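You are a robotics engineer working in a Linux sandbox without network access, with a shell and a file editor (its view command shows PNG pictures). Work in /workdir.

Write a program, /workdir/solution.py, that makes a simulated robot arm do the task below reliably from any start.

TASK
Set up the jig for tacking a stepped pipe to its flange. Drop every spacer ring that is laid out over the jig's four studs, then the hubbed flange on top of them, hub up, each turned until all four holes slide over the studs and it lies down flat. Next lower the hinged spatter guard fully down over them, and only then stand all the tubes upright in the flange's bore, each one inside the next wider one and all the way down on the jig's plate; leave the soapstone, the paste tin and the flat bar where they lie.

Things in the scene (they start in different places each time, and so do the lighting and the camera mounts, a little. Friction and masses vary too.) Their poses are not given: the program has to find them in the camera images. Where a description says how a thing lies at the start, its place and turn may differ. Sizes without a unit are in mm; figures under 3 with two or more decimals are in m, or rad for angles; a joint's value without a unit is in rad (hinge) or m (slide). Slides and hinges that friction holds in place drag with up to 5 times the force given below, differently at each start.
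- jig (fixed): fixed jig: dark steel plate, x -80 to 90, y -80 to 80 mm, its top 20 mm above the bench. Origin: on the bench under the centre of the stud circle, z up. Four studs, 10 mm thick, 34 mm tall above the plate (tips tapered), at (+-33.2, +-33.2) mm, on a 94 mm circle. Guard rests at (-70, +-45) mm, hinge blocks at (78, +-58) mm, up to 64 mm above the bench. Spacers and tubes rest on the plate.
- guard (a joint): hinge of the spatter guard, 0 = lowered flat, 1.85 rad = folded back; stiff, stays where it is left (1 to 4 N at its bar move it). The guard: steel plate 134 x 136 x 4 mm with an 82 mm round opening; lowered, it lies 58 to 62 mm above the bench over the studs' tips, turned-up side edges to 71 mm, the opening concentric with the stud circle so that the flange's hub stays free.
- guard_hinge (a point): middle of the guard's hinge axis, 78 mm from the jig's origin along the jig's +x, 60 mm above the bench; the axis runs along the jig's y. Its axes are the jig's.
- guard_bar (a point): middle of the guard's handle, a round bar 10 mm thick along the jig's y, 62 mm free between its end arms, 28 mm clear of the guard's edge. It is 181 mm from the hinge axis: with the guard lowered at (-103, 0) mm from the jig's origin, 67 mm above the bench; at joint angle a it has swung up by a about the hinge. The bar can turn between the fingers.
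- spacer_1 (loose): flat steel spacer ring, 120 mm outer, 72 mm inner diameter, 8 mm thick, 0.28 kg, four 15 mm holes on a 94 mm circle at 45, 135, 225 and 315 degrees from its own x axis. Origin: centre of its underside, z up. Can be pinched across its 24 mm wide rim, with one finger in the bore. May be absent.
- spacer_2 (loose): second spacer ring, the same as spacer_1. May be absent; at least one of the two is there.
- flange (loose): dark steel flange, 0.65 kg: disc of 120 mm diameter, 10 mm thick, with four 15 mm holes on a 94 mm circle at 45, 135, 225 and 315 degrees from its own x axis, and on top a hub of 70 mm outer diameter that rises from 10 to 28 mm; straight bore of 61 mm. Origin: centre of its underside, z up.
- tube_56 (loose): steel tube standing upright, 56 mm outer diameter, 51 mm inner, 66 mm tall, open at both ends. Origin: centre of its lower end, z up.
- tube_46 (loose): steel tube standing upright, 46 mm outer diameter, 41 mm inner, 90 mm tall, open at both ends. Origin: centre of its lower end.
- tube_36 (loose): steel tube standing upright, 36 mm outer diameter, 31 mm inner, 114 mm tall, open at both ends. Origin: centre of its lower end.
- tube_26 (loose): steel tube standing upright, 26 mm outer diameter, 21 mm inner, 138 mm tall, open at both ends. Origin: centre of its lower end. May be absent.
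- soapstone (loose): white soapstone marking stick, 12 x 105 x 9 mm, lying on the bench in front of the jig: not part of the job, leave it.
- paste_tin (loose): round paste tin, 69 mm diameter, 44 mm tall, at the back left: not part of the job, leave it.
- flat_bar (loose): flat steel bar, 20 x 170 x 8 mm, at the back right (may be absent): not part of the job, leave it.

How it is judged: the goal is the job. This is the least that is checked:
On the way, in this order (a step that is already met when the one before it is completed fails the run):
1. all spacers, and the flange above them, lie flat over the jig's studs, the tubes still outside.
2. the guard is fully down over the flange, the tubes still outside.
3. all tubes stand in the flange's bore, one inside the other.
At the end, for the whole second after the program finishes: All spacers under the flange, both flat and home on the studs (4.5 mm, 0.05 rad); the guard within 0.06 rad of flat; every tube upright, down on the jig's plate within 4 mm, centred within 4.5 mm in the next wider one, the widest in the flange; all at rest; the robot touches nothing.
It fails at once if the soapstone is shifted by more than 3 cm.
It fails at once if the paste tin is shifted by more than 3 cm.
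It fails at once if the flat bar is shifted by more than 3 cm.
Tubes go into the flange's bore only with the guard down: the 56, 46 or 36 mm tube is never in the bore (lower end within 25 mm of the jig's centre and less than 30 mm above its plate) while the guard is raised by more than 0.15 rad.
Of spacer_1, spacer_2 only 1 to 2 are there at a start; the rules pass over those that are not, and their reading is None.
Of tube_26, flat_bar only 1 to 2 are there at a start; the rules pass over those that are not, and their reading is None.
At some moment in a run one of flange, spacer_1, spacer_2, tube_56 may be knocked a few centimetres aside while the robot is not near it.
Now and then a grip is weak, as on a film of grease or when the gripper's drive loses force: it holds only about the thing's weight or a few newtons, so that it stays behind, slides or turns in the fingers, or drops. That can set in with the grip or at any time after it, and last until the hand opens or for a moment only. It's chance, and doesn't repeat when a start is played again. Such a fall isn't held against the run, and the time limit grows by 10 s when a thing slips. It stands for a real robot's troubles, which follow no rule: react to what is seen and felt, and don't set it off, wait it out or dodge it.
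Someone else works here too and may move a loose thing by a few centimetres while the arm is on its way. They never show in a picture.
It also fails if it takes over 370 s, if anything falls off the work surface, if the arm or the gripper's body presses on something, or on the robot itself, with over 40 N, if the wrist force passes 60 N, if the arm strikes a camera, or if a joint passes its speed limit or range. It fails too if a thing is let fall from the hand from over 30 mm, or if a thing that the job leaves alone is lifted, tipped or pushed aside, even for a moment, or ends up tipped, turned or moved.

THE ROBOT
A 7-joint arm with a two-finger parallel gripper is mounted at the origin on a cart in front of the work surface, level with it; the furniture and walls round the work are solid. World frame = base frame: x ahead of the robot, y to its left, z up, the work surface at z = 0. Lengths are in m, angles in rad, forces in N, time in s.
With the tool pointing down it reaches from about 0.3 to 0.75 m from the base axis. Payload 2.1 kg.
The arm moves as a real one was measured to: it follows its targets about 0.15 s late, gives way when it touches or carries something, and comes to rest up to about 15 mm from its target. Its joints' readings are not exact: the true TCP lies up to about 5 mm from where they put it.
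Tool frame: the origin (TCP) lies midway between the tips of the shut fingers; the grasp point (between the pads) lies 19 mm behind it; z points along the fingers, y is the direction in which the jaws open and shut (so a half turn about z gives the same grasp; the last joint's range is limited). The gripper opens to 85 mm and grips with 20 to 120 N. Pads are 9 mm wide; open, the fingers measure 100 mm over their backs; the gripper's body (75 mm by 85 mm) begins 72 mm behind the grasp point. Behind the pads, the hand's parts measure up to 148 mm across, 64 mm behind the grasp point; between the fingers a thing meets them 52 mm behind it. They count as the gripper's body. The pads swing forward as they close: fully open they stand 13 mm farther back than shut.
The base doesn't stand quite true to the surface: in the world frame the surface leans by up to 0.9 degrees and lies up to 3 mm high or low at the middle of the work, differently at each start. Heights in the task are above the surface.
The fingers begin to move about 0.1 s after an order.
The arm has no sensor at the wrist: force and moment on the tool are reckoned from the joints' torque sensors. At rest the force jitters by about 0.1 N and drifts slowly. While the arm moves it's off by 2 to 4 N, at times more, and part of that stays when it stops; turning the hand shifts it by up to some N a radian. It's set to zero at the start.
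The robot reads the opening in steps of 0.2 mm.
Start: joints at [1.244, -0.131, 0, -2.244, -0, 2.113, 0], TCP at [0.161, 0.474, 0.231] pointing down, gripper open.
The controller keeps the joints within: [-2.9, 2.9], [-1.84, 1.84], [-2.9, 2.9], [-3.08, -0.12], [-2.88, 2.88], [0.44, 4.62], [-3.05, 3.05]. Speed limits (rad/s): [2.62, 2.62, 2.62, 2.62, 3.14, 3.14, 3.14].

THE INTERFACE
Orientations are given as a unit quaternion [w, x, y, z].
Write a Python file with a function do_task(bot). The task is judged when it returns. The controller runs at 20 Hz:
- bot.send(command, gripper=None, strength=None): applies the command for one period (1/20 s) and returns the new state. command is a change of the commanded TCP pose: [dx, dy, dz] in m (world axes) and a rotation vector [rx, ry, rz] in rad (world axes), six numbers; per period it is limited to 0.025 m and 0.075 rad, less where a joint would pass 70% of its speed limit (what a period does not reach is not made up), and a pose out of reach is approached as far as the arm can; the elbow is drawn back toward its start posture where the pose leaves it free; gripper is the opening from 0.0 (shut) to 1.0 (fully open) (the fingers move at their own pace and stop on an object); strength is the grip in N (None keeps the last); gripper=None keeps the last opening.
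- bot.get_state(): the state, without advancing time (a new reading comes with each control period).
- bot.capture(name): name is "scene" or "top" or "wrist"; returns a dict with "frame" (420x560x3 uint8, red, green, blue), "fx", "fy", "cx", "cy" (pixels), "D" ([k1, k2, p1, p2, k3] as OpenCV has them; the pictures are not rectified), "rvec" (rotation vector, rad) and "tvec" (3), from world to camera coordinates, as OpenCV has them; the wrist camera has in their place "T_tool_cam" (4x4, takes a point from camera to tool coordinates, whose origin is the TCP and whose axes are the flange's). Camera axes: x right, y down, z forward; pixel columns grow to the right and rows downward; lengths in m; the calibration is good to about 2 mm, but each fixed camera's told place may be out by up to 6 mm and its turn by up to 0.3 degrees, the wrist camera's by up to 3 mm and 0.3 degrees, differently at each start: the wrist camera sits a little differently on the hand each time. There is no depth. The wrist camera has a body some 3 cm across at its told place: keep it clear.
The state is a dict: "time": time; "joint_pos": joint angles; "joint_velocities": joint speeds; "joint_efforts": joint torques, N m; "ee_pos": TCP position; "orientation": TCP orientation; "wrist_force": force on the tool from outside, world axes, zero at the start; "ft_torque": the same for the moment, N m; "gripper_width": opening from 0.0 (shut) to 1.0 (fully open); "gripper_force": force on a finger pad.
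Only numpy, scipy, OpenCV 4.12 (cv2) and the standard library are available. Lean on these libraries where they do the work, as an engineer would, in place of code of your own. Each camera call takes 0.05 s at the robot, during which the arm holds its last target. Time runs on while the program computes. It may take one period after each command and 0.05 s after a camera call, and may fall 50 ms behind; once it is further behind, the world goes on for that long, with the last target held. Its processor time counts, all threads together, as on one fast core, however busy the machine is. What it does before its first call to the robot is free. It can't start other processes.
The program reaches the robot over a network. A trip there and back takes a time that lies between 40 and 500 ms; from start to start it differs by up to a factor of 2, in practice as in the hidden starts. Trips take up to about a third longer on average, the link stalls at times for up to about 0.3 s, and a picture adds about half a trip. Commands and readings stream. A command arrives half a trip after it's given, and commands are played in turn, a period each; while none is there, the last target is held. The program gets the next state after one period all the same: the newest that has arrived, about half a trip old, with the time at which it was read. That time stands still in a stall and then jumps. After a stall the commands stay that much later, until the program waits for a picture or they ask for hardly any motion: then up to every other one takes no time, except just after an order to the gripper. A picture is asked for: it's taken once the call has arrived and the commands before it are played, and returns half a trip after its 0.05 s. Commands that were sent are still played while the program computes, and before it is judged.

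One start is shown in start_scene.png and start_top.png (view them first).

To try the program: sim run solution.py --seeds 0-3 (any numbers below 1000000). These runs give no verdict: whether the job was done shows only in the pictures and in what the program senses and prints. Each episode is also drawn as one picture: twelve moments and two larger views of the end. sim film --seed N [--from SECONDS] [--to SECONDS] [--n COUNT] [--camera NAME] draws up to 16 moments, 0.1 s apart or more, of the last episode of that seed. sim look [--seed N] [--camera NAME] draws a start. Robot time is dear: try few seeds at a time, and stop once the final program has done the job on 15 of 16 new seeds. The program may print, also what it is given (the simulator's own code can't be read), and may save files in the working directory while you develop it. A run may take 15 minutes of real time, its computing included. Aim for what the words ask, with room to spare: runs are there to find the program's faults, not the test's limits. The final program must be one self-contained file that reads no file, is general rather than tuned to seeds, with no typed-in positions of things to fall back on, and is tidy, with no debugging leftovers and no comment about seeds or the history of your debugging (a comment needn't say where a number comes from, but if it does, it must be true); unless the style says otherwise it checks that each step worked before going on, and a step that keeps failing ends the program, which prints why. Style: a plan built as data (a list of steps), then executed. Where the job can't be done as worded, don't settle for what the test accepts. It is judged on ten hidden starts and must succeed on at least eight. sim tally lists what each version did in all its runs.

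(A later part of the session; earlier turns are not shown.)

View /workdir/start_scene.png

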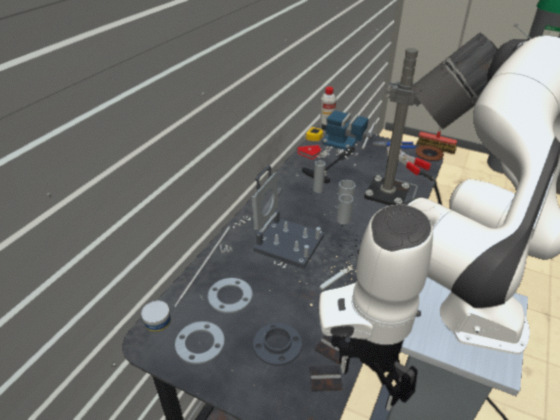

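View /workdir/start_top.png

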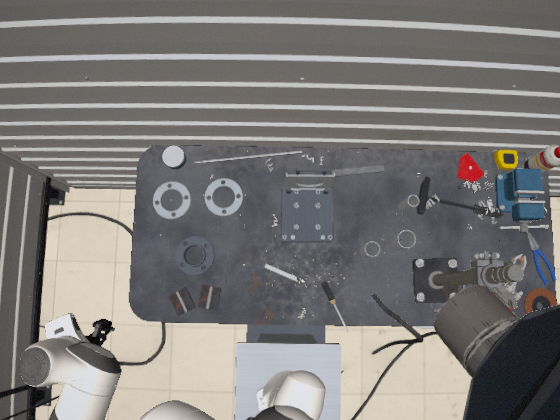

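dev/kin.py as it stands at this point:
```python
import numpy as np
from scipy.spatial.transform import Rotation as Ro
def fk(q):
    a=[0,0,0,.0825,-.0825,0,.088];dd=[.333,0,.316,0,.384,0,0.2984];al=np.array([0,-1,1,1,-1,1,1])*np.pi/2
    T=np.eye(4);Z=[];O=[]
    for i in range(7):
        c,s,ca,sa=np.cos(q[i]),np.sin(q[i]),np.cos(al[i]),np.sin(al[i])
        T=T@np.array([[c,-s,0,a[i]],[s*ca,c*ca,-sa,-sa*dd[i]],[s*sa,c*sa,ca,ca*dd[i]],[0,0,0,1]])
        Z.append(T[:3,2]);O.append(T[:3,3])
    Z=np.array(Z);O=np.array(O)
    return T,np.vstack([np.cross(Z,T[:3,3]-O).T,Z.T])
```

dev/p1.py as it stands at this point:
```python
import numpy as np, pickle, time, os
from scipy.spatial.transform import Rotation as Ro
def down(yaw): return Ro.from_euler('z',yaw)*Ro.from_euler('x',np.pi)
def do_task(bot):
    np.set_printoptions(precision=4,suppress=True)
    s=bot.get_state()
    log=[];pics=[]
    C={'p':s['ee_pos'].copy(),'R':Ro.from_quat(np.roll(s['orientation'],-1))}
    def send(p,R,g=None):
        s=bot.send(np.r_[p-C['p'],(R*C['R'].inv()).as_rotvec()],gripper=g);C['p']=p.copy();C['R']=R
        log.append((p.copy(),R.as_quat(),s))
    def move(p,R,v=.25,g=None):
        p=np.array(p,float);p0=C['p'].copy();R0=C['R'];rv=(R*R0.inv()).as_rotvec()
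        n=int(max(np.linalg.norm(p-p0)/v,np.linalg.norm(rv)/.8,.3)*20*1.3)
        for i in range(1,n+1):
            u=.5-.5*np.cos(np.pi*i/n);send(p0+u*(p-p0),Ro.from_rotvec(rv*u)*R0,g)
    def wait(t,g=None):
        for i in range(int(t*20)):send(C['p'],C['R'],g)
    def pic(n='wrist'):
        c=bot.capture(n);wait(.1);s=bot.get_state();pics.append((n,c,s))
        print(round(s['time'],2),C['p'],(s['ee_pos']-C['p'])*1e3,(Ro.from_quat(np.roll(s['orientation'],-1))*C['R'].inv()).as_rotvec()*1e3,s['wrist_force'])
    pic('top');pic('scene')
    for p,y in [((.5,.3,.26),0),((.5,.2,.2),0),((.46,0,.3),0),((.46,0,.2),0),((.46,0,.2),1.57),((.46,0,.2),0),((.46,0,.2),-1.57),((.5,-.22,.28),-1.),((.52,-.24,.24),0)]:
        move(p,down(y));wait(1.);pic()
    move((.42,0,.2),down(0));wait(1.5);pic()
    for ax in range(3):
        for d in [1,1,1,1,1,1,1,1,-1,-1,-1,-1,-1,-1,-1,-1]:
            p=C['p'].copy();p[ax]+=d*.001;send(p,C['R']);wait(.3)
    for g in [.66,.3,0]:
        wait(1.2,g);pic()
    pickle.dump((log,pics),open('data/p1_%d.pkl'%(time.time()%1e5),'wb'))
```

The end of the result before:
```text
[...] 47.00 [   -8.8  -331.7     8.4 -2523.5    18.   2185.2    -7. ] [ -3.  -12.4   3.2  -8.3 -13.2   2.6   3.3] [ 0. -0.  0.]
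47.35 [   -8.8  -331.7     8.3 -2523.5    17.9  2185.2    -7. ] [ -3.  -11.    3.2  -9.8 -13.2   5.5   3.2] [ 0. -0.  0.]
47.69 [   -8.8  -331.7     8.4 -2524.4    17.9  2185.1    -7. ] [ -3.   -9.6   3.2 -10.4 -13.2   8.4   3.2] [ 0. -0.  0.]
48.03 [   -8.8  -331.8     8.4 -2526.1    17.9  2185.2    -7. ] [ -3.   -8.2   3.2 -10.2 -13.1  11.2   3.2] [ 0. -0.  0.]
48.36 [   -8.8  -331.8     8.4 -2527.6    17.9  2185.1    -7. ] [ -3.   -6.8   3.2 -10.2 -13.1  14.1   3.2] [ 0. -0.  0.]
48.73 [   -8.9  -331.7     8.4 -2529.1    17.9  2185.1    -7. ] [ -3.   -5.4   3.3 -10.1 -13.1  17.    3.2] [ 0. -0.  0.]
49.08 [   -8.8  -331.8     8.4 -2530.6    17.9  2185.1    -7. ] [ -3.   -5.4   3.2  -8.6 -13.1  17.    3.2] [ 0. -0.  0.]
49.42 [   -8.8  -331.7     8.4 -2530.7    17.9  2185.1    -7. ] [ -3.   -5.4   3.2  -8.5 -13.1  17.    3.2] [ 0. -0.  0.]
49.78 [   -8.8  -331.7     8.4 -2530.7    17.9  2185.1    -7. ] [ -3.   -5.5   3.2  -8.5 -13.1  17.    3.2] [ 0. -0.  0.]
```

```bash
cd /workdir; cat > dev/v3.py <<'E'
import pickle,glob,numpy as np,cv2
from kin import *
np.set_printoptions(precision=2,suppress=True,linewidth=220)
log,pics=pickle.load(open(glob.glob('data/p1*')[0],'rb'))
Kq=np.array([40,30,50,25,35,25,10.])
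for kx in (400,750):
  Kx=np.array([kx,kx,kx,15,15,15.]);print(kx)
  for i,(p,q,s) in enumerate(log):
    if i>8 and i+3<len(log) and s['time']<50 and np.allclose(p,log[i-5][0]) and np.allclose(q,log[i-5][1]) and not (np.allclose(p,log[i+1][0]) and np.allclose(q,log[i+1][1])):
        T,J=fk(s['joint_pos'])
        e=np.r_[p-s['ee_pos'],(Ro.from_quat(q)*Ro.from_quat(np.roll(s['orientation'],-1)).inv()).as_rotvec()]
        eq=np.linalg.pinv(J)@e
        dq=s['joint_pos']-log[i-7][2]['joint_pos']
        print('%5.2f'%s['time'],Kq*eq+J.T@(Kx*e),''.join('+' if d>4e-4 else '-' if d<-4e-4 else '.' for d in dq))
E
python3 dev/v3.py
```

```text
400
 4.38 [ 0.32  0.25  0.37  0.48  0.95 -1.05  0.32] -.++..+
 6.42 [ 0.08 -1.59  0.07  0.4  -0.21  1.35 -0.28] -.+-.+.
 8.99 [ 0.22 -0.24 -0.02 -0.58  0.14 -0.84 -0.34] -.+-..-
10.97 [ 0.62 -1.5   0.2   1.09  0.83  1.21 -0.35] -.+.+.-
14.97 [ 0.53 -1.48  0.19  1.1   0.62  1.2  -0.33] -.+.+.-
19.01 [ 0.08 -1.29 -0.05  1.    0.85  1.17  0.35] ......+
23.00 [ 0.33 -1.37  0.16  1.1   0.93  1.19  0.29] +.-...+
25.63 [-0.13  0.23 -0.19  0.49 -0.06 -1.03 -0.41] -.+...-
28.71 [ 0.24 -0.14  0.33  1.61  0.63  1.37 -0.41] -.+....
31.99 [-0.31 -1.32 -0.05  0.49 -0.14  1.39  0.27] +.--.++
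32.35 [-0.36 -1.22 -0.05  0.66 -0.24  1.44  0.26] +.-..++
32.68 [-0.47 -1.1  -0.04  0.78 -0.46  1.47  0.26] +.-..++
33.05 [-0.61 -0.97 -0.06  0.89 -0.69  1.47  0.26] +.-..++
33.38 [-0.63 -0.84 -0.05  1.02 -0.73  1.5   0.26] +.-.-++
33.74 [-0.63 -0.71 -0.05  1.12 -0.74  1.49  0.26] +.-.-++
34.08 [-0.63 -0.59 -0.04  1.26 -0.74  1.51  0.26] +.-.-++
34.45 [-0.62 -0.47 -0.03  1.4  -0.74  1.53  0.26] +.-.-++
34.80 [-0.64 -0.36 -0.04  1.53 -0.74  1.54  0.26] +.-.-++
35.15 [-0.62 -0.32 -0.03  1.14 -0.74  1.29  0.26] +.-.-++
35.49 [-0.62 -0.35 -0.03  0.87 -0.74  1.16  0.26] +.-.-.+
35.83 [-0.62 -0.39 -0.03  0.61 -0.74  1.04  0.26] +.-.-.+
36.17 [-0.61 -0.42 -0.03  0.35 -0.74  0.91  0.26] +.-.-.+
36.54 [-0.62 -0.46 -0.04  0.08 -0.74  0.79  0.26] +.-.-.+
36.89 [-0.62 -0.61 -0.03  0.02 -0.74  0.75  0.26] +.---.+
37.19 [-0.62 -0.8  -0.04  0.02 -0.74  0.73  0.26] +.---.+
37.59 [-0.62 -0.95 -0.05 -0.03 -0.74  0.69  0.26] +.---.+
37.95 [-0.51 -1.08  0.06  0.2  -0.69  0.79  0.27] +.---.+
38.27 [-0.47 -1.08  0.1   0.2  -0.67  0.78  0.27] +.....+
38.63 [-0.46 -1.08  0.12  0.21 -0.66  0.78  0.27] +.....+
38.97 [-0.43 -1.08  0.14  0.2  -0.65  0.78  0.28] +.....+
39.32 [-0.44 -1.07  0.13  0.2  -0.65  0.78  0.27] +.....+
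39.70 [-0.46 -1.07  0.11  0.21 -0.66  0.79  0.27] +.....+
40.02 [-0.44 -1.07  0.14  0.22 -0.65  0.79  0.27] +.....+
40.40 [-0.46 -1.07  0.12  0.23 -0.66  0.79  0.27] +.....+
40.73 [-0.8  -1.07 -0.23  0.21 -0.82  0.79  0.24] +.-...+
41.08 [-0.75 -1.07 -0.21  0.21 -0.83  0.79  0.2 ] ..-.-..
41.43 [-0.72 -1.06 -0.2   0.2  -0.83  0.78  0.16] ..-.-..
41.77 [-0.71 -1.06 -0.21  0.19 -0.84  0.78  0.13] ..-.-..
42.15 [-0.67 -1.07 -0.2   0.2  -0.84  0.78  0.09] ..-.-..
42.49 [-0.66 -1.06 -0.22  0.19 -0.86  0.78  0.05] ..-.-..
42.85 [-0.67 -1.07 -0.24  0.21 -0.88  0.78  0.02] ..-.-..
43.19 [-0.67 -1.06 -0.27  0.19 -0.91  0.78 -0.02] ..-.-..
43.55 [-0.51 -1.27 -0.12  0.42 -0.85  0.74 -0.03] ..-.-..
43.88 [-0.51 -1.48 -0.11  0.62 -0.85  0.7  -0.03] .......
44.22 [-0.51 -1.69 -0.12  0.84 -0.85  0.67 -0.03] .......
44.60 [-0.51 -1.65 -0.12  0.82 -0.85  0.53 -0.03] .-.....
44.94 [-0.51 -1.62 -0.12  0.82 -0.85  0.41 -0.03] .-.....
45.28 [-0.52 -1.6  -0.12  0.82 -0.85  0.29 -0.03] .-.....
45.62 [-0.52 -1.56 -0.12  0.79 -0.86  0.15 -0.03] .-.....
46.00 [-0.51 -1.53 -0.12  0.8  -0.85  0.03 -0.03] .-.....
46.34 [-0.52 -1.1  -0.12  0.36 -0.85 -0.02 -0.03] .-.....
46.68 [-0.52 -0.89 -0.11  0.15 -0.86  0.02 -0.03] .......
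47.02 [-0.52 -0.69 -0.12 -0.07 -0.85  0.06 -0.03] .......
47.39 [-0.52 -0.49 -0.11 -0.26 -0.86  0.1  -0.03] .......
47.74 [-0.52 -0.4  -0.11 -0.26 -0.86  0.23 -0.03] ...-...
48.08 [-0.52 -0.36 -0.11 -0.17 -0.86  0.4  -0.03] ...-...
48.44 [-0.51 -0.33 -0.11 -0.06 -0.85  0.57 -0.03] ...-...
750
 4.38 [ 0.84 -0.04  0.89  0.62  1.15 -1.09  0.32] -.++..+
 6.42 [ 0.   -2.1  -0.01  0.93 -0.24  1.52 -0.28] -.+-.+.
 8.99 [ 0.21 -0.35 -0.03 -0.94  0.16 -1.23 -0.34] -.+-..-
10.97 [ 0.98 -2.14  0.54  2.    0.97  1.58 -0.35] -.+.+.-
14.97 [ 0.81 -2.12  0.46  2.    0.73  1.57 -0.33] -.+.+.-
19.01 [ 0.38 -1.83  0.22  1.83  0.97  1.51  0.35] ......+
23.00 [ 0.76 -1.97  0.54  1.99  1.11  1.56  0.29] +.-...+
25.63 [-0.38 -0.1  -0.43  0.68 -0.17 -1.07 -0.41] -.+...-
28.71 [ 0.4  -0.37  0.49  2.61  0.69  2.12 -0.41] -.+....
31.99 [-0.41 -1.61 -0.15  1.01 -0.18  1.63  0.27] +.--.++
32.35 [-0.5  -1.53 -0.17  1.26 -0.3   1.75  0.26] +.-..++
32.68 [-0.7  -1.41 -0.24  1.46 -0.56  1.84  0.26] +.-..++
33.05 [-0.93 -1.27 -0.34  1.61 -0.83  1.9   0.26] +.-..++
33.38 [-0.96 -1.14 -0.34  1.8  -0.88  1.98  0.26] +.-.-++
33.74 [-0.97 -1.   -0.34  1.96 -0.88  2.02  0.26] +.-.-++
34.08 [-0.97 -0.89 -0.33  2.17 -0.88  2.09  0.26] +.-.-++
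34.45 [-0.95 -0.78 -0.31  2.39 -0.87  2.18  0.26] +.-.-++
34.80 [-0.96 -0.66 -0.32  2.58 -0.88  2.24  0.26] +.-.-++
35.15 [-0.94 -0.54 -0.3   1.94 -0.87  1.84  0.26] +.-.-++
35.49 [-0.94 -0.51 -0.31  1.5  -0.88  1.6   0.26] +.-.-.+
35.83 [-0.94 -0.5  -0.31  1.07 -0.88  1.37  0.26] +.-.-.+
36.17 [-0.93 -0.49 -0.3   0.65 -0.88  1.14  0.26] +.-.-.+
36.54 [-0.94 -0.47 -0.31  0.21 -0.89  0.9   0.26] +.-.-.+
36.89 [-0.94 -0.66 -0.31  0.14 -0.89  0.82  0.26] +.---.+
37.19 [-0.94 -0.91 -0.32  0.16 -0.89  0.77  0.26] +.---.+
37.59 [-0.95 -1.1  -0.33  0.08 -0.89  0.69  0.26] +.---.+
37.95 [-0.76 -1.32 -0.15  0.48 -0.8   0.86  0.27] +.---.+
38.27 [-0.7  -1.33 -0.09  0.48 -0.77  0.85  0.27] +.....+
38.63 [-0.67 -1.33 -0.06  0.49 -0.75  0.85  0.27] +.....+
38.97 [-0.63 -1.33 -0.02  0.48 -0.73  0.85  0.28] +.....+
39.32 [-0.64 -1.32 -0.04  0.48 -0.74  0.85  0.27] +.....+
39.70 [-0.67 -1.32 -0.07  0.49 -0.76  0.86  0.27] +.....+
40.02 [-0.64 -1.32 -0.03  0.5  -0.74  0.86  0.27] +.....+
40.40 [-0.67 -1.33 -0.06  0.52 -0.75  0.87  0.27] +.....+
40.73 [-1.25 -1.32 -0.61  0.5  -1.02  0.87  0.24] +.-...+
41.08 [-1.19 -1.33 -0.58  0.5  -1.03  0.87  0.2 ] ..-.-..
41.43 [-1.16 -1.31 -0.57  0.47 -1.03  0.85  0.16] ..-.-..
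41.77 [-1.16 -1.3  -0.6   0.46 -1.04  0.85  0.13] ..-.-..
42.15 [-1.11 -1.31 -0.58  0.48 -1.04  0.86  0.09] ..-.-..
42.49 [-1.12 -1.3  -0.61  0.46 -1.07  0.85  0.05] ..-.-..
42.85 [-1.14 -1.31 -0.65  0.48 -1.1   0.86  0.02] ..-.-..
43.19 [-1.18 -1.3  -0.7   0.46 -1.14  0.84 -0.02] ..-.-..
43.55 [-0.91 -1.66 -0.46  0.85 -1.04  0.84 -0.03] ..-.-..
43.88 [-0.91 -2.01 -0.46  1.2  -1.03  0.83 -0.03] .......
44.22 [-0.91 -2.37 -0.46  1.58 -1.03  0.83 -0.03] .......
44.60 [-0.91 -2.34 -0.46  1.53 -1.03  0.66 -0.03] .-.....
44.94 [-0.91 -2.33 -0.46  1.52 -1.03  0.52 -0.03] .-.....
45.28 [-0.92 -2.32 -0.47  1.51 -1.04  0.38 -0.03] .-.....
45.62 [-0.92 -2.3  -0.47  1.47 -1.04  0.22 -0.03] .-.....
46.00 [-0.91 -2.28 -0.46  1.46 -1.03  0.08 -0.03] .-.....
46.34 [-0.92 -1.58 -0.46  0.71 -1.04 -0.05 -0.03] .-.....
46.68 [-0.92 -1.22 -0.46  0.34 -1.04 -0.04 -0.03] .......
47.02 [-0.93 -0.87 -0.46 -0.03 -1.04 -0.04 -0.03] .......
47.39 [-0.93 -0.53 -0.46 -0.37 -1.04 -0.02 -0.03] .......
47.74 [-0.92 -0.39 -0.45 -0.37 -1.04  0.15 -0.03] ...-...
48.08 [-0.92 -0.34 -0.45 -0.22 -1.04  0.38 -0.03] ...-...
48.44 [-0.91 -0.29 -0.44 -0.05 -1.04  0.61 -0.03] ...-...
```

```bash
cd /workdir; cat > dev/v4.py <<'E'
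import pickle,glob,numpy as np,cv2
log,pics=pickle.load(open(glob.glob('data/p1*')[0],'rb'))
ims=[c['frame'][...,::-1] for n,c,s in pics[2:]]
z=lambda im,x,y,w=260,h=220:cv2.resize(im[y:y+h,x:x+w],(780,660),interpolation=cv2.INTER_CUBIC)
cv2.imwrite('pics/a.png',np.vstack([np.hstack([z(ims[4],0,80),z(ims[6],300,30)]),np.hstack([z(ims[1],160,200),z(ims[2],160,160)])]))
print(pics[3][1]['T_tool_cam'],pics[3][1]['fx'],pics[3][1]['cx'],pics[3][1]['D'])
E
python3 dev/v4.py
```

View /workdir/pics/a.png

```text
[[ 1.85922000e-05  9.67293461e-01  2.53659930e-01 -7.03584845e-02]
 [-9.99999373e-01 -2.65934677e-04  1.08739706e-03 -3.78897916e-03]
 [ 1.11928904e-03 -2.53659791e-01  9.67292850e-01 -1.71615162e-01]
 [ 0.00000000e+00  0.00000000e+00  0.00000000e+00  1.00000000e+00]] 428.3184788628317 275.79556984065067 [0.00596455 0.         0.         0.         0.        ]
```

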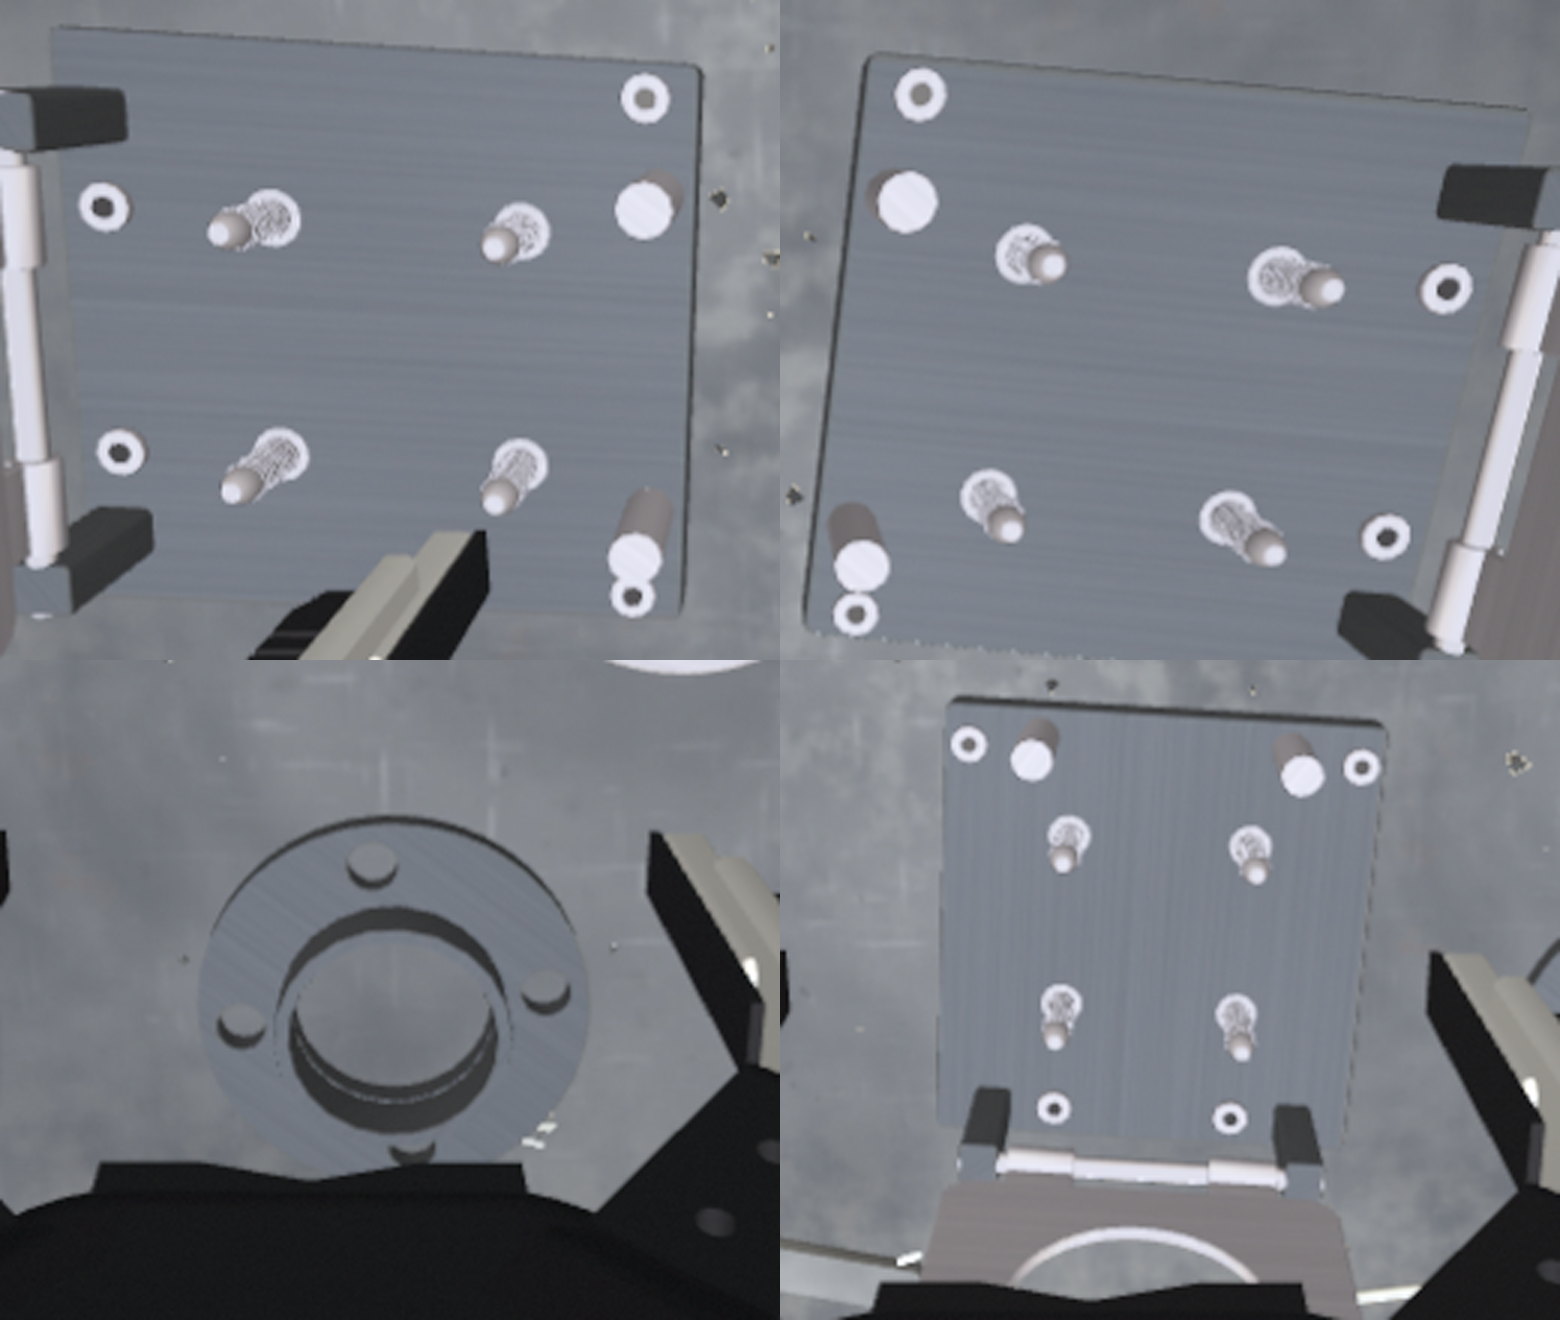

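```bash
cd /workdir; python3 - <<'E'
s=open('dev/p1.py').read()
s=s[:s.index("    pic('top')")]
s=open('dev/kin.py').read()+s+'''
    pic('top')
    for p,y in [((.52,.37,.3),1.57),((.52,.22,.3),1.57),((.50,.04,.3),1.57),((.52,0,.3),0),((.50,-.04,.3),-1.57),((.52,-.13,.3),-1.57),((.52,-.26,.3),-1.57)]:
        move(p,down(y));wait(.7);pic()
    move((.46,0.15,.15),down(0.5));wait(2.5);pic()
    T0,J=fk(bot.get_state()['joint_pos']);p0=C['p'].copy();R0=C['R']
    for dq in [(1,1,1,1,1,1,1),(-1,1,-1,-1,1,-1,1)]:
        for i in range(160):
            d=J@np.array(dq)*np.array(1)*.05*np.sin(2*np.pi*(i+1)/160)
            send(p0+d[:3],Ro.from_rotvec(d[3:])*R0)
    for g in [.85,.7,.55,.42,.3]:
        wait(.8,g);pic()
    pickle.dump((log,pics),open('data/p2_%d.pkl'%(time.time()*100%1e7),'wb'))
'''
open('dev/p2.py','w').write(s)
E
sim run dev/p2.py --seeds 2-4 | grep -v '^    '; ls data
cat > dev/v5.py <<'E'
import pickle,glob,numpy as np,cv2
rows=[]
for f in sorted(glob.glob('data/p2*')):
    log,pics=pickle.load(open(f,'rb'))
    ims=[cv2.resize(c['frame'][...,::-1],None,fx=.7,fy=.7,interpolation=cv2.INTER_AREA) for n,c,s in pics[1:9]]
    rows+=[np.hstack(ims[:4]),np.hstack(ims[4:])]
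cv2.imwrite('pics/a.png',np.vstack(rows))
E
python3 dev/v5.py
```

View /workdir/pics/a.png

```text
seed 2: ran (50.1 s)
  peaks (forces smoothed over 0.04 s; joint_speed as a share of its limit): {'wrist_N': 3.33, 'joint_speed': 0.29}; upsets: ['spacer_2 was moved 19 mm at 22.3 s']
  printed:
seed 3: ran (49.88 s)
  peaks (forces smoothed over 0.04 s; joint_speed as a share of its limit): {'wrist_N': 3.31, 'joint_speed': 0.29}; upsets: ['spacer_1 was moved 25 mm at 21.7 s', 'tube_56 knocked at 33.3 s']
  printed:
seed 4: ran (49.36 s, 0.07 s of it while the program computed)
  peaks (forces smoothed over 0.04 s; joint_speed as a share of its limit): {'wrist_N': 3.08, 'joint_speed': 0.29}
  printed:
seed 2 drawn, picture: /workdir/pics/film_5_2.png
seed 3 drawn, picture: /workdir/pics/film_5_3.png
seed 4 drawn, picture: /workdir/pics/film_5_4.png
3 run
p0_153792.pkl
p1_15720.pkl
p2_1606782.pkl
p2_1606852.pkl
p2_1606971.pkl
```

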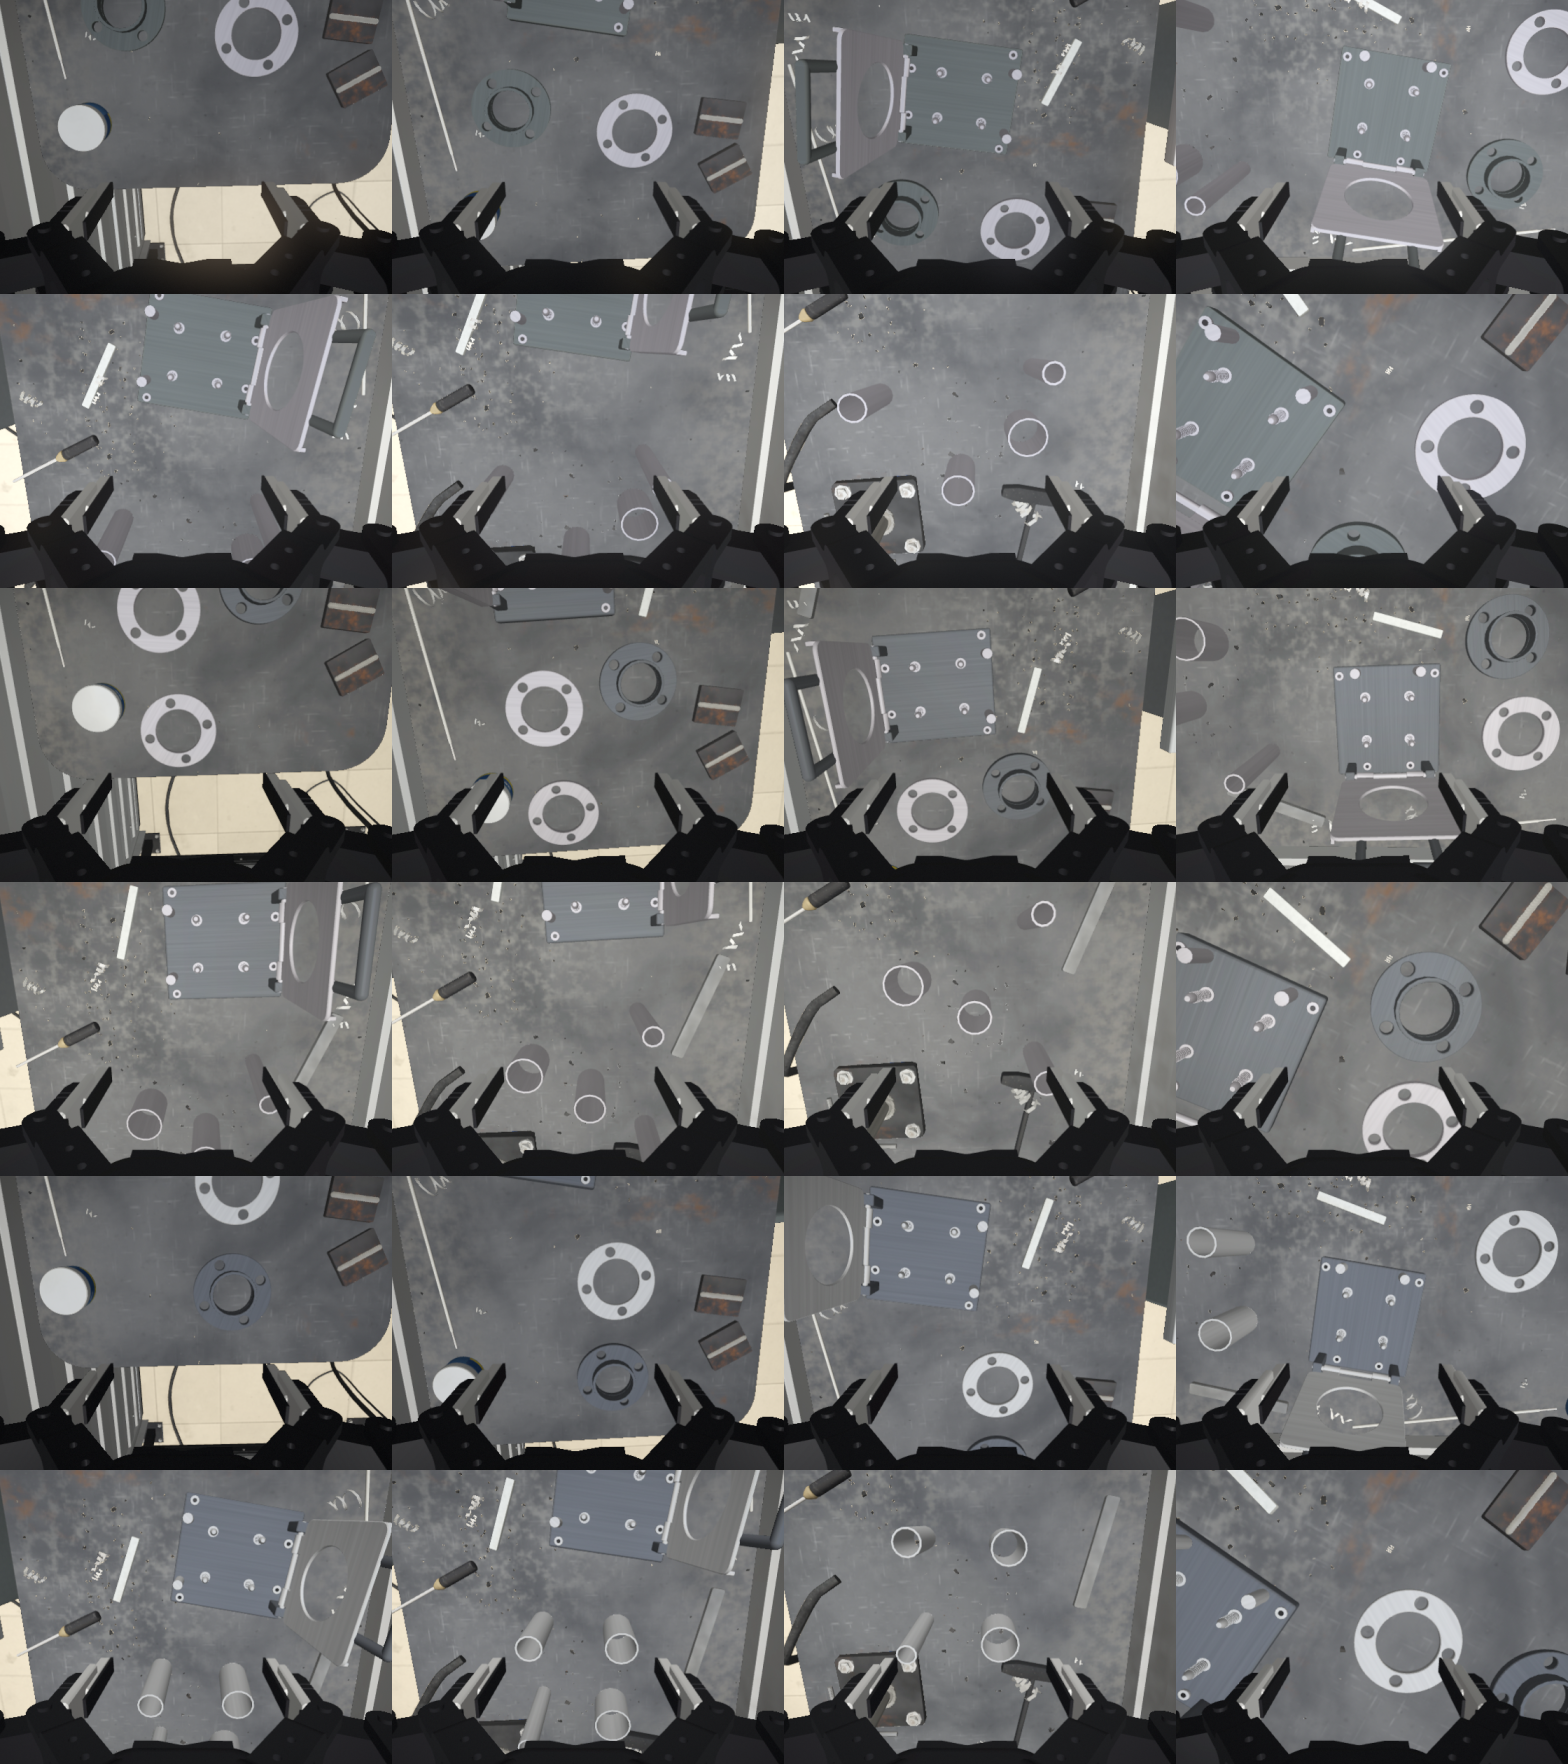

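```bash
cd /workdir; cat > dev/v6.py <<'E'
import pickle,glob,numpy as np,cv2
from kin import *
np.set_printoptions(precision=2,suppress=True,linewidth=220)
Kq=np.array([40,30,50,25,35,25,10.]);Kx=np.array([400,400,400,15,15,15.])
ims=[]
for f in sorted(glob.glob('data/p2*')):
    log,pics=pickle.load(open(f,'rb'))
    t0=pics[8][2]['time'];i0=[i for i,l in enumerate(log) if l[2]['time']>t0][0]
    print('cap',pics[0][2]['time'],[round(p[2]['gripper_width'],3) for p in pics[9:]])
    L=log[i0:i0+320];t=np.array([l[2]['time'] for l in L]);q=np.array([l[2]['joint_pos'] for l in L]);v=np.array([l[2]['joint_velocities'] for l in L])
    v=(np.roll(q,-3,0)-np.roll(q,3,0))/.3
    P=np.array([l[0] for l in L]);vc=np.gradient(P,axis=0)*20
    tau=[];
    for p,r,s in L:
        T,J=fk(s['joint_pos'])
        e=np.r_[p-s['ee_pos'],(Ro.from_quat(r)*Ro.from_quat(np.roll(s['orientation'],-1)).inv()).as_rotvec()]
        tau.append(Kq*(np.linalg.pinv(J)@e)+J.T@(Kx*e))
    tau=np.array(tau);V=(np.roll(tau,-1,0)-np.roll(tau,1,0))
    ph=np.arange(320);A0=np.c_[np.cos(2*np.pi*ph/160)*(ph<160),np.cos(2*np.pi*ph/160)*(ph>=160)]
    for j in range(7):
        m=np.abs(v[:,j])>.004;m[:20]=0;m[160:185]=0;m[-4:]=0
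        A=np.c_[np.ones(320),np.sign(v[:,j]),A0][m];x=np.linalg.lstsq(A,tau[m,j],rcond=None)[0]
        print(j+1,x,np.std(A@x-tau[m,j]).round(2),m.sum())
    if not ims:
        for k in range(0,320,8):print(k,tau[k],v[k]*100)
    ims.append([p[1]['frame'][...,::-1] for p in pics[8:]])
o=[]
for k in range(6):
    im=np.mean([(i[k]/255.)**.6*255 for i in ims],0).astype(np.uint8)
    im=cv2.resize(im[210:],None,fx=1.5,fy=1.5)
    for u in range(0,560,40):cv2.line(im,(int(u*1.5),0),(int(u*1.5),400),(0,255,255),1);cv2.putText(im,str(u),(int(u*1.5),10),0,.4,(0,0,255))
    for w in range(240,420,40):cv2.line(im,(0,int((w-210)*1.5)),(900,int((w-210)*1.5)),(0,255,255),1);cv2.putText(im,str(w),(0,int((w-210)*1.5)),0,.4,(0,0,255))
    o.append(im)
cv2.imwrite('pics/a.png',np.vstack([np.hstack(o[i*2:i*2+2]) for i in range(3)]))
E
python3 dev/v6.py
```

View /workdir/pics/a.png

```text
cap 0.3917 [0.85, 0.701, 0.549, 0.421, 0.301]
1 [-0.05  1.12  4.31 -4.42] 0.23 181
2 [-0.44  1.39 -1.73  7.19] 0.76 155
3 [ 0.1   0.53  4.19 -4.94] 0.71 191
4 [ 0.29  2.33  1.51 -6.73] 0.92 212
5 [-0.04  1.35  1.82  0.54] 0.16 151
6 [ 0.15  1.91  1.55 -4.1 ] 0.22 125
7 [-0.05  0.55 -0.16  1.34] 0.12 176
0 [ 0.82 -0.16  0.77  1.28  0.15  1.62 -0.35] [-39.54   3.41  23.86  -7.75  15.33 -21.32  15.27]
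8 [ 4.33 -0.48  4.3   3.67  1.77  3.15 -0.21] [ 5.83  1.04 -0.23  0.15  0.    4.53  0.  ]
16 [ 3.78 -0.35  3.76  3.94  2.38  2.95  0.33] [6.03 3.9  0.01 3.83 0.92 3.41 0.97]
24 [ 3.71 -0.36  3.73  3.87  2.38  2.89  0.41] [ 5.84  3.28 -0.01  3.44  2.42  3.18  3.  ]
32 [ 2.58 -0.3   2.6   3.2   1.92  2.43  0.39] [3.98 2.87 0.01 2.86 1.56 2.24 2.19]
40 [ 1.16 -0.2   1.16  2.18  1.39  1.79  0.36] [ 2.37  1.67 -0.02  1.68  0.85  1.21  1.33]
48 [-0.29 -0.09 -0.33  1.09  0.87  1.11  0.33] [ 1.85  0.2  -2.04  0.22  0.05  0.06  0.1 ]
56 [-1.56  0.14 -1.64 -0.41  0.25  0.15  0.22] [ 0.95 -0.01 -3.13  0.01 -0.01 -0.01 -0.  ]
64 [-2.79  0.4  -2.89 -2.43 -0.61 -1.21 -0.03] [ 0.    0.   -4.94 -1.25  0.02  0.01  0.01]
72 [-3.85 -0.18 -3.98 -3.38 -1.67 -2.23 -0.38] [ 0.01 -0.02 -5.31 -2.01 -0.02  0.   -1.03]
80 [-5.25 -0.54 -5.38 -4.48 -2.81 -3.35 -0.48] [-0.13 -3.1  -6.54 -3.9  -1.37 -1.78 -3.96]
88 [-5.13 -0.36 -5.18 -4.17 -3.04 -3.28 -0.47] [-4.02 -4.16 -3.9  -4.15 -4.19 -3.94 -3.64]
96 [-4.68 -0.43 -4.68 -3.67 -2.96 -3.04 -0.47] [-4.5  -3.33 -2.85 -3.33 -4.15 -3.59 -3.29]
104 [-4.06 -0.5  -4.01 -3.12 -2.75 -2.73 -0.46] [-5.06 -3.07 -2.19 -3.04 -4.19 -3.4  -3.25]
112 [-2.67 -0.68 -2.59 -2.21 -2.15 -2.12 -0.43] [-4.06 -1.88 -0.8  -1.84 -2.82 -2.16 -2.21]
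120 [-1.4  -0.86 -1.32 -1.47 -1.55 -1.59 -0.41] [-2.58 -0.95 -0.01 -0.96 -1.41 -1.1  -1.27]
128 [ 0.11 -1.06  0.19 -0.7  -0.87 -1.02 -0.39] [-0.31 -0.14 -0.01 -0.11 -0.08 -0.1  -0.23]
136 [ 2.1  -1.37  2.16  0.38  0.09 -0.21 -0.34] [-0.01  0.01  1.3   0.03 -0.    0.01 -0.01]
144 [ 3.52 -1.77  3.52  2.01  1.32  0.97 -0.09] [ 0.03  0.    4.6   0.28 -0.02 -0.01 -0.01]
152 [ 4.82 -1.6   4.75  3.14  2.73  2.06  0.27] [ 1.01 -0.    4.52  1.63  0.39  0.02  0.47]
160 [ 4.33 -0.41  4.22  2.97  3.08  2.47  0.54] [ 4.08 -0.02  3.4   1.95  3.98  0.67  3.32]
168 [-3.22  5.61 -3.4  -5.51  1.82 -2.16  1.43] [1.97 3.28 0.61 0.96 3.03 1.23 3.81]
176 [-3.68  5.19 -3.87 -6.21  1.68 -2.97  1.42] [-3.13  9.5  -7.22 -2.54  4.9  -0.    3.38]
184 [-3.82  5.64 -4.02 -6.5   1.59 -3.43  1.36] [-3.89  3.95 -3.83 -4.09  3.24  0.    2.1 ]
192 [-2.44  3.91 -2.58 -4.47  1.43 -2.79  1.02] [-3.61  4.49 -2.44 -2.2   3.03 -0.01  2.34]
200 [-0.96  1.95 -1.02 -2.24  1.22 -1.9   0.61] [-2.59  2.6  -0.88 -0.91  1.73 -0.72  1.32]
208 [ 0.62 -0.28  0.64  0.22  1.01 -0.7   0.18] [-0.66  0.53 -0.02  0.01  0.4  -0.25  0.41]
216 [ 2.63 -3.09  2.74  3.33  0.8   0.8  -0.31] [ 0.   -0.01  0.2   0.09 -0.01  0.02  0.01]
224 [ 4.25 -5.98  4.43  6.06  0.3   2.27 -0.85] [ 0.05 -0.09  4.58  3.94 -0.02 -0.   -0.  ]
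232 [ 5.04 -7.76  5.25  7.77 -0.56  3.46 -1.38] [ 3.48 -4.73  3.8   2.96 -0.01 -0.01  0.  ]
240 [ 5.91 -9.32  6.16 10.19 -1.5   5.04 -1.93] [ 4.4  -4.88  3.46  3.88 -0.9   0.01 -3.28]
248 [ 5.14 -8.64  5.38  9.99 -1.86  5.62 -1.87] [ 4.81 -4.1   3.03  4.2  -4.17  2.25 -3.51]
256 [ 4.71 -8.05  4.92  9.57 -1.91  5.54 -1.79] [ 4.92 -3.22  2.38  4.12 -4.43  4.3  -4.17]
264 [ 3.65 -6.59  3.83  7.86 -1.8   4.74 -1.51] [ 4.12 -1.98  1.35  3.58 -3.73  3.78 -3.82]
272 [ 2.59 -5.11  2.73  5.95 -1.6   3.77 -1.2 ] [ 3.61 -1.13  0.43  3.06 -3.11  3.2  -3.36]
280 [ 1.15 -3.15  1.25  3.2  -1.27  2.3  -0.74] [ 2.64 -0.54  0.    2.09 -2.22  2.21 -2.42]
288 [-0.53 -1.   -0.46  0.1  -0.86  0.6  -0.23] [ 0.55 -0.03  0.    0.34 -0.59  0.38 -0.47]
296 [-2.35  1.45 -2.33 -3.42 -0.43 -1.32  0.32] [-0.01  0.01 -0.06 -0.01  0.    0.01 -0.01]
304 [-3.77  3.95 -3.79 -6.78  0.28 -3.34  0.98] [-0.    0.01 -3.33 -3.88 -0.04 -0.01 -0.01]
312 [-4.56  5.67 -4.64 -8.58  1.2  -4.79  1.62] [-0.    0.01 -4.76 -5.67  0.   -0.01  2.87]
cap 0.3917 [0.85, 0.701, 0.549, 0.421, 0.301]
1 [ 0.01  1.1   4.44 -4.23] 0.31 182
2 [-0.6   1.31 -1.74  6.94] 0.82 159
3 [ 0.09  0.37  4.44 -5.02] 0.71 191
4 [ 0.34  2.2   1.77 -6.68] 1.12 216
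5 [-0.06  1.36  1.83  0.54] 0.16 152
6 [ 0.21  1.91  1.65 -4.34] 0.23 123
7 [-0.06  0.54 -0.15  1.35] 0.12 173
cap 0.4 [0.85, 0.701, 0.549, 0.421, 0.301]
1 [-0.15  1.43  5.31 -4.8 ] 0.38 185
2 [-0.39  1.39 -1.8   8.1 ] 0.91 161
3 [ 0.16  1.18  4.51 -4.67] 0.96 191
4 [ 0.29  2.56  2.08 -7.31] 1.02 216
5 [-0.08  1.45  2.24  0.45] 0.26 154
6 [ 0.11  2.08  1.9  -4.54] 0.26 131
7 [-0.05  0.56 -0.15  1.51] 0.14 171
```

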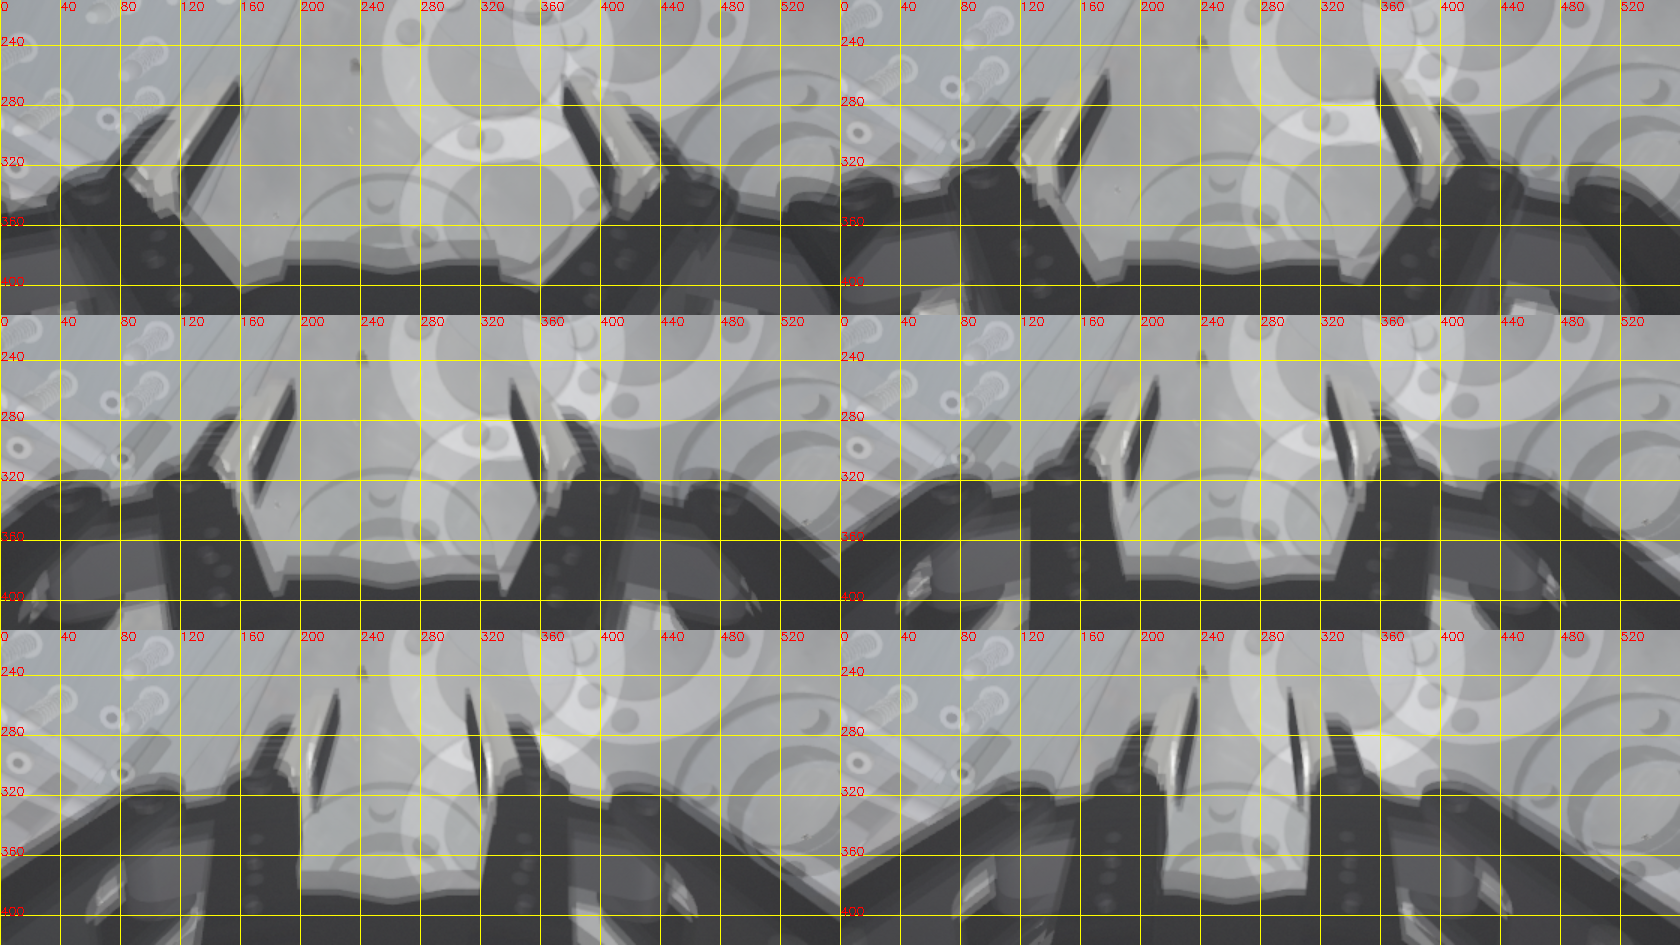

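```bash
cd /workdir; cat > dev/v7.py <<'E'
import pickle,glob,numpy as np,cv2
from kin import *
from scipy.interpolate import interp1d
np.set_printoptions(precision=2,suppress=True,linewidth=220)
Kq=np.array([40,30,50,25,35,25,10.]);Kx=np.array([400,400,400,15,15,15.]);Dq=np.array([4,6,5,5,3,2,1.]);Dx=np.array([37,37,37,2,2,2.])
for f in sorted(glob.glob('data/p2*')):
    log,pics=pickle.load(open(f,'rb'))
    t0=pics[8][2]['time'];i0=[i for i,l in enumerate(log) if l[2]['time']>t0][0]
    L=log[i0:i0+320];t=np.array([l[2]['time'] for l in L]);q=np.array([l[2]['joint_pos'] for l in L]);v=np.array([l[2]['joint_velocities'] for l in L])
    from scipy.ndimage import gaussian_filter1d as G
    v=G(v,1.5,axis=0)
    tc=np.arange(320)*.05; tc+=np.median(t-tc)
    R0=Ro.from_quat(L[0][1]);X=np.array([np.r_[l[0],(Ro.from_quat(l[1])*R0.inv()).as_rotvec()] for l in L])
    Js=[fk(x)[1] for x in q];best=[]
    for d in np.arange(0.1,.45,.02):
        Xc=interp1d(tc+d,X,axis=0,fill_value='extrapolate')(t);tau=[]
        for x,l,J,vv in zip(Xc,L,Js,v):
            s=l[2];e=np.r_[x[:3]-s['ee_pos'],(Ro.from_rotvec(x[3:])*R0*Ro.from_quat(np.roll(s['orientation'],-1)).inv()).as_rotvec()]
            tau.append(Kq*(np.linalg.pinv(J)@e)+J.T@(Kx*e)-Dq*vv-J.T@(Dx*(J@vv)))
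        tau=np.array(tau);res=[]
        for j in range(7):
            m=np.abs(v[:,j])>.008;m[:20]=0;m[158:185]=0;m[-4:]=0
            A=np.c_[np.ones(320),np.sign(v[:,j])][m];x=np.linalg.lstsq(A,tau[m,j],rcond=None)[0]
            res.append([*x,np.std(A@x-tau[m,j])])
        best.append((np.sum(np.array(res)[:,2]**2),d,np.array(res).T))
    b=min(best,key=lambda b:b[0]);print(b[1]);print(b[2])
E
python3 dev/v7.py
```

```text
0.44000000000000006
[[ 0.09 -0.57  0.24  0.24  0.01  0.1  -0.03]
 [ 0.06  0.73 -0.11  0.68  1.01  1.14  0.38]
 [ 0.23  0.29  0.39  0.37  0.11  0.08  0.02]]
0.44000000000000006
[[ 0.12 -0.7   0.22  0.27 -0.01  0.13 -0.05]
 [ 0.03  0.62 -0.13  0.63  1.02  1.19  0.38]
 [ 0.25  0.39  0.38  0.58  0.1   0.09  0.05]]
0.44000000000000006
[[-0.02 -0.64  0.24  0.27 -0.02  0.08 -0.04]
 [ 0.57  0.93  0.53  1.28  1.2   1.48  0.44]
 [ 0.28  0.6   0.41  0.35  0.1   0.1   0.07]]
```

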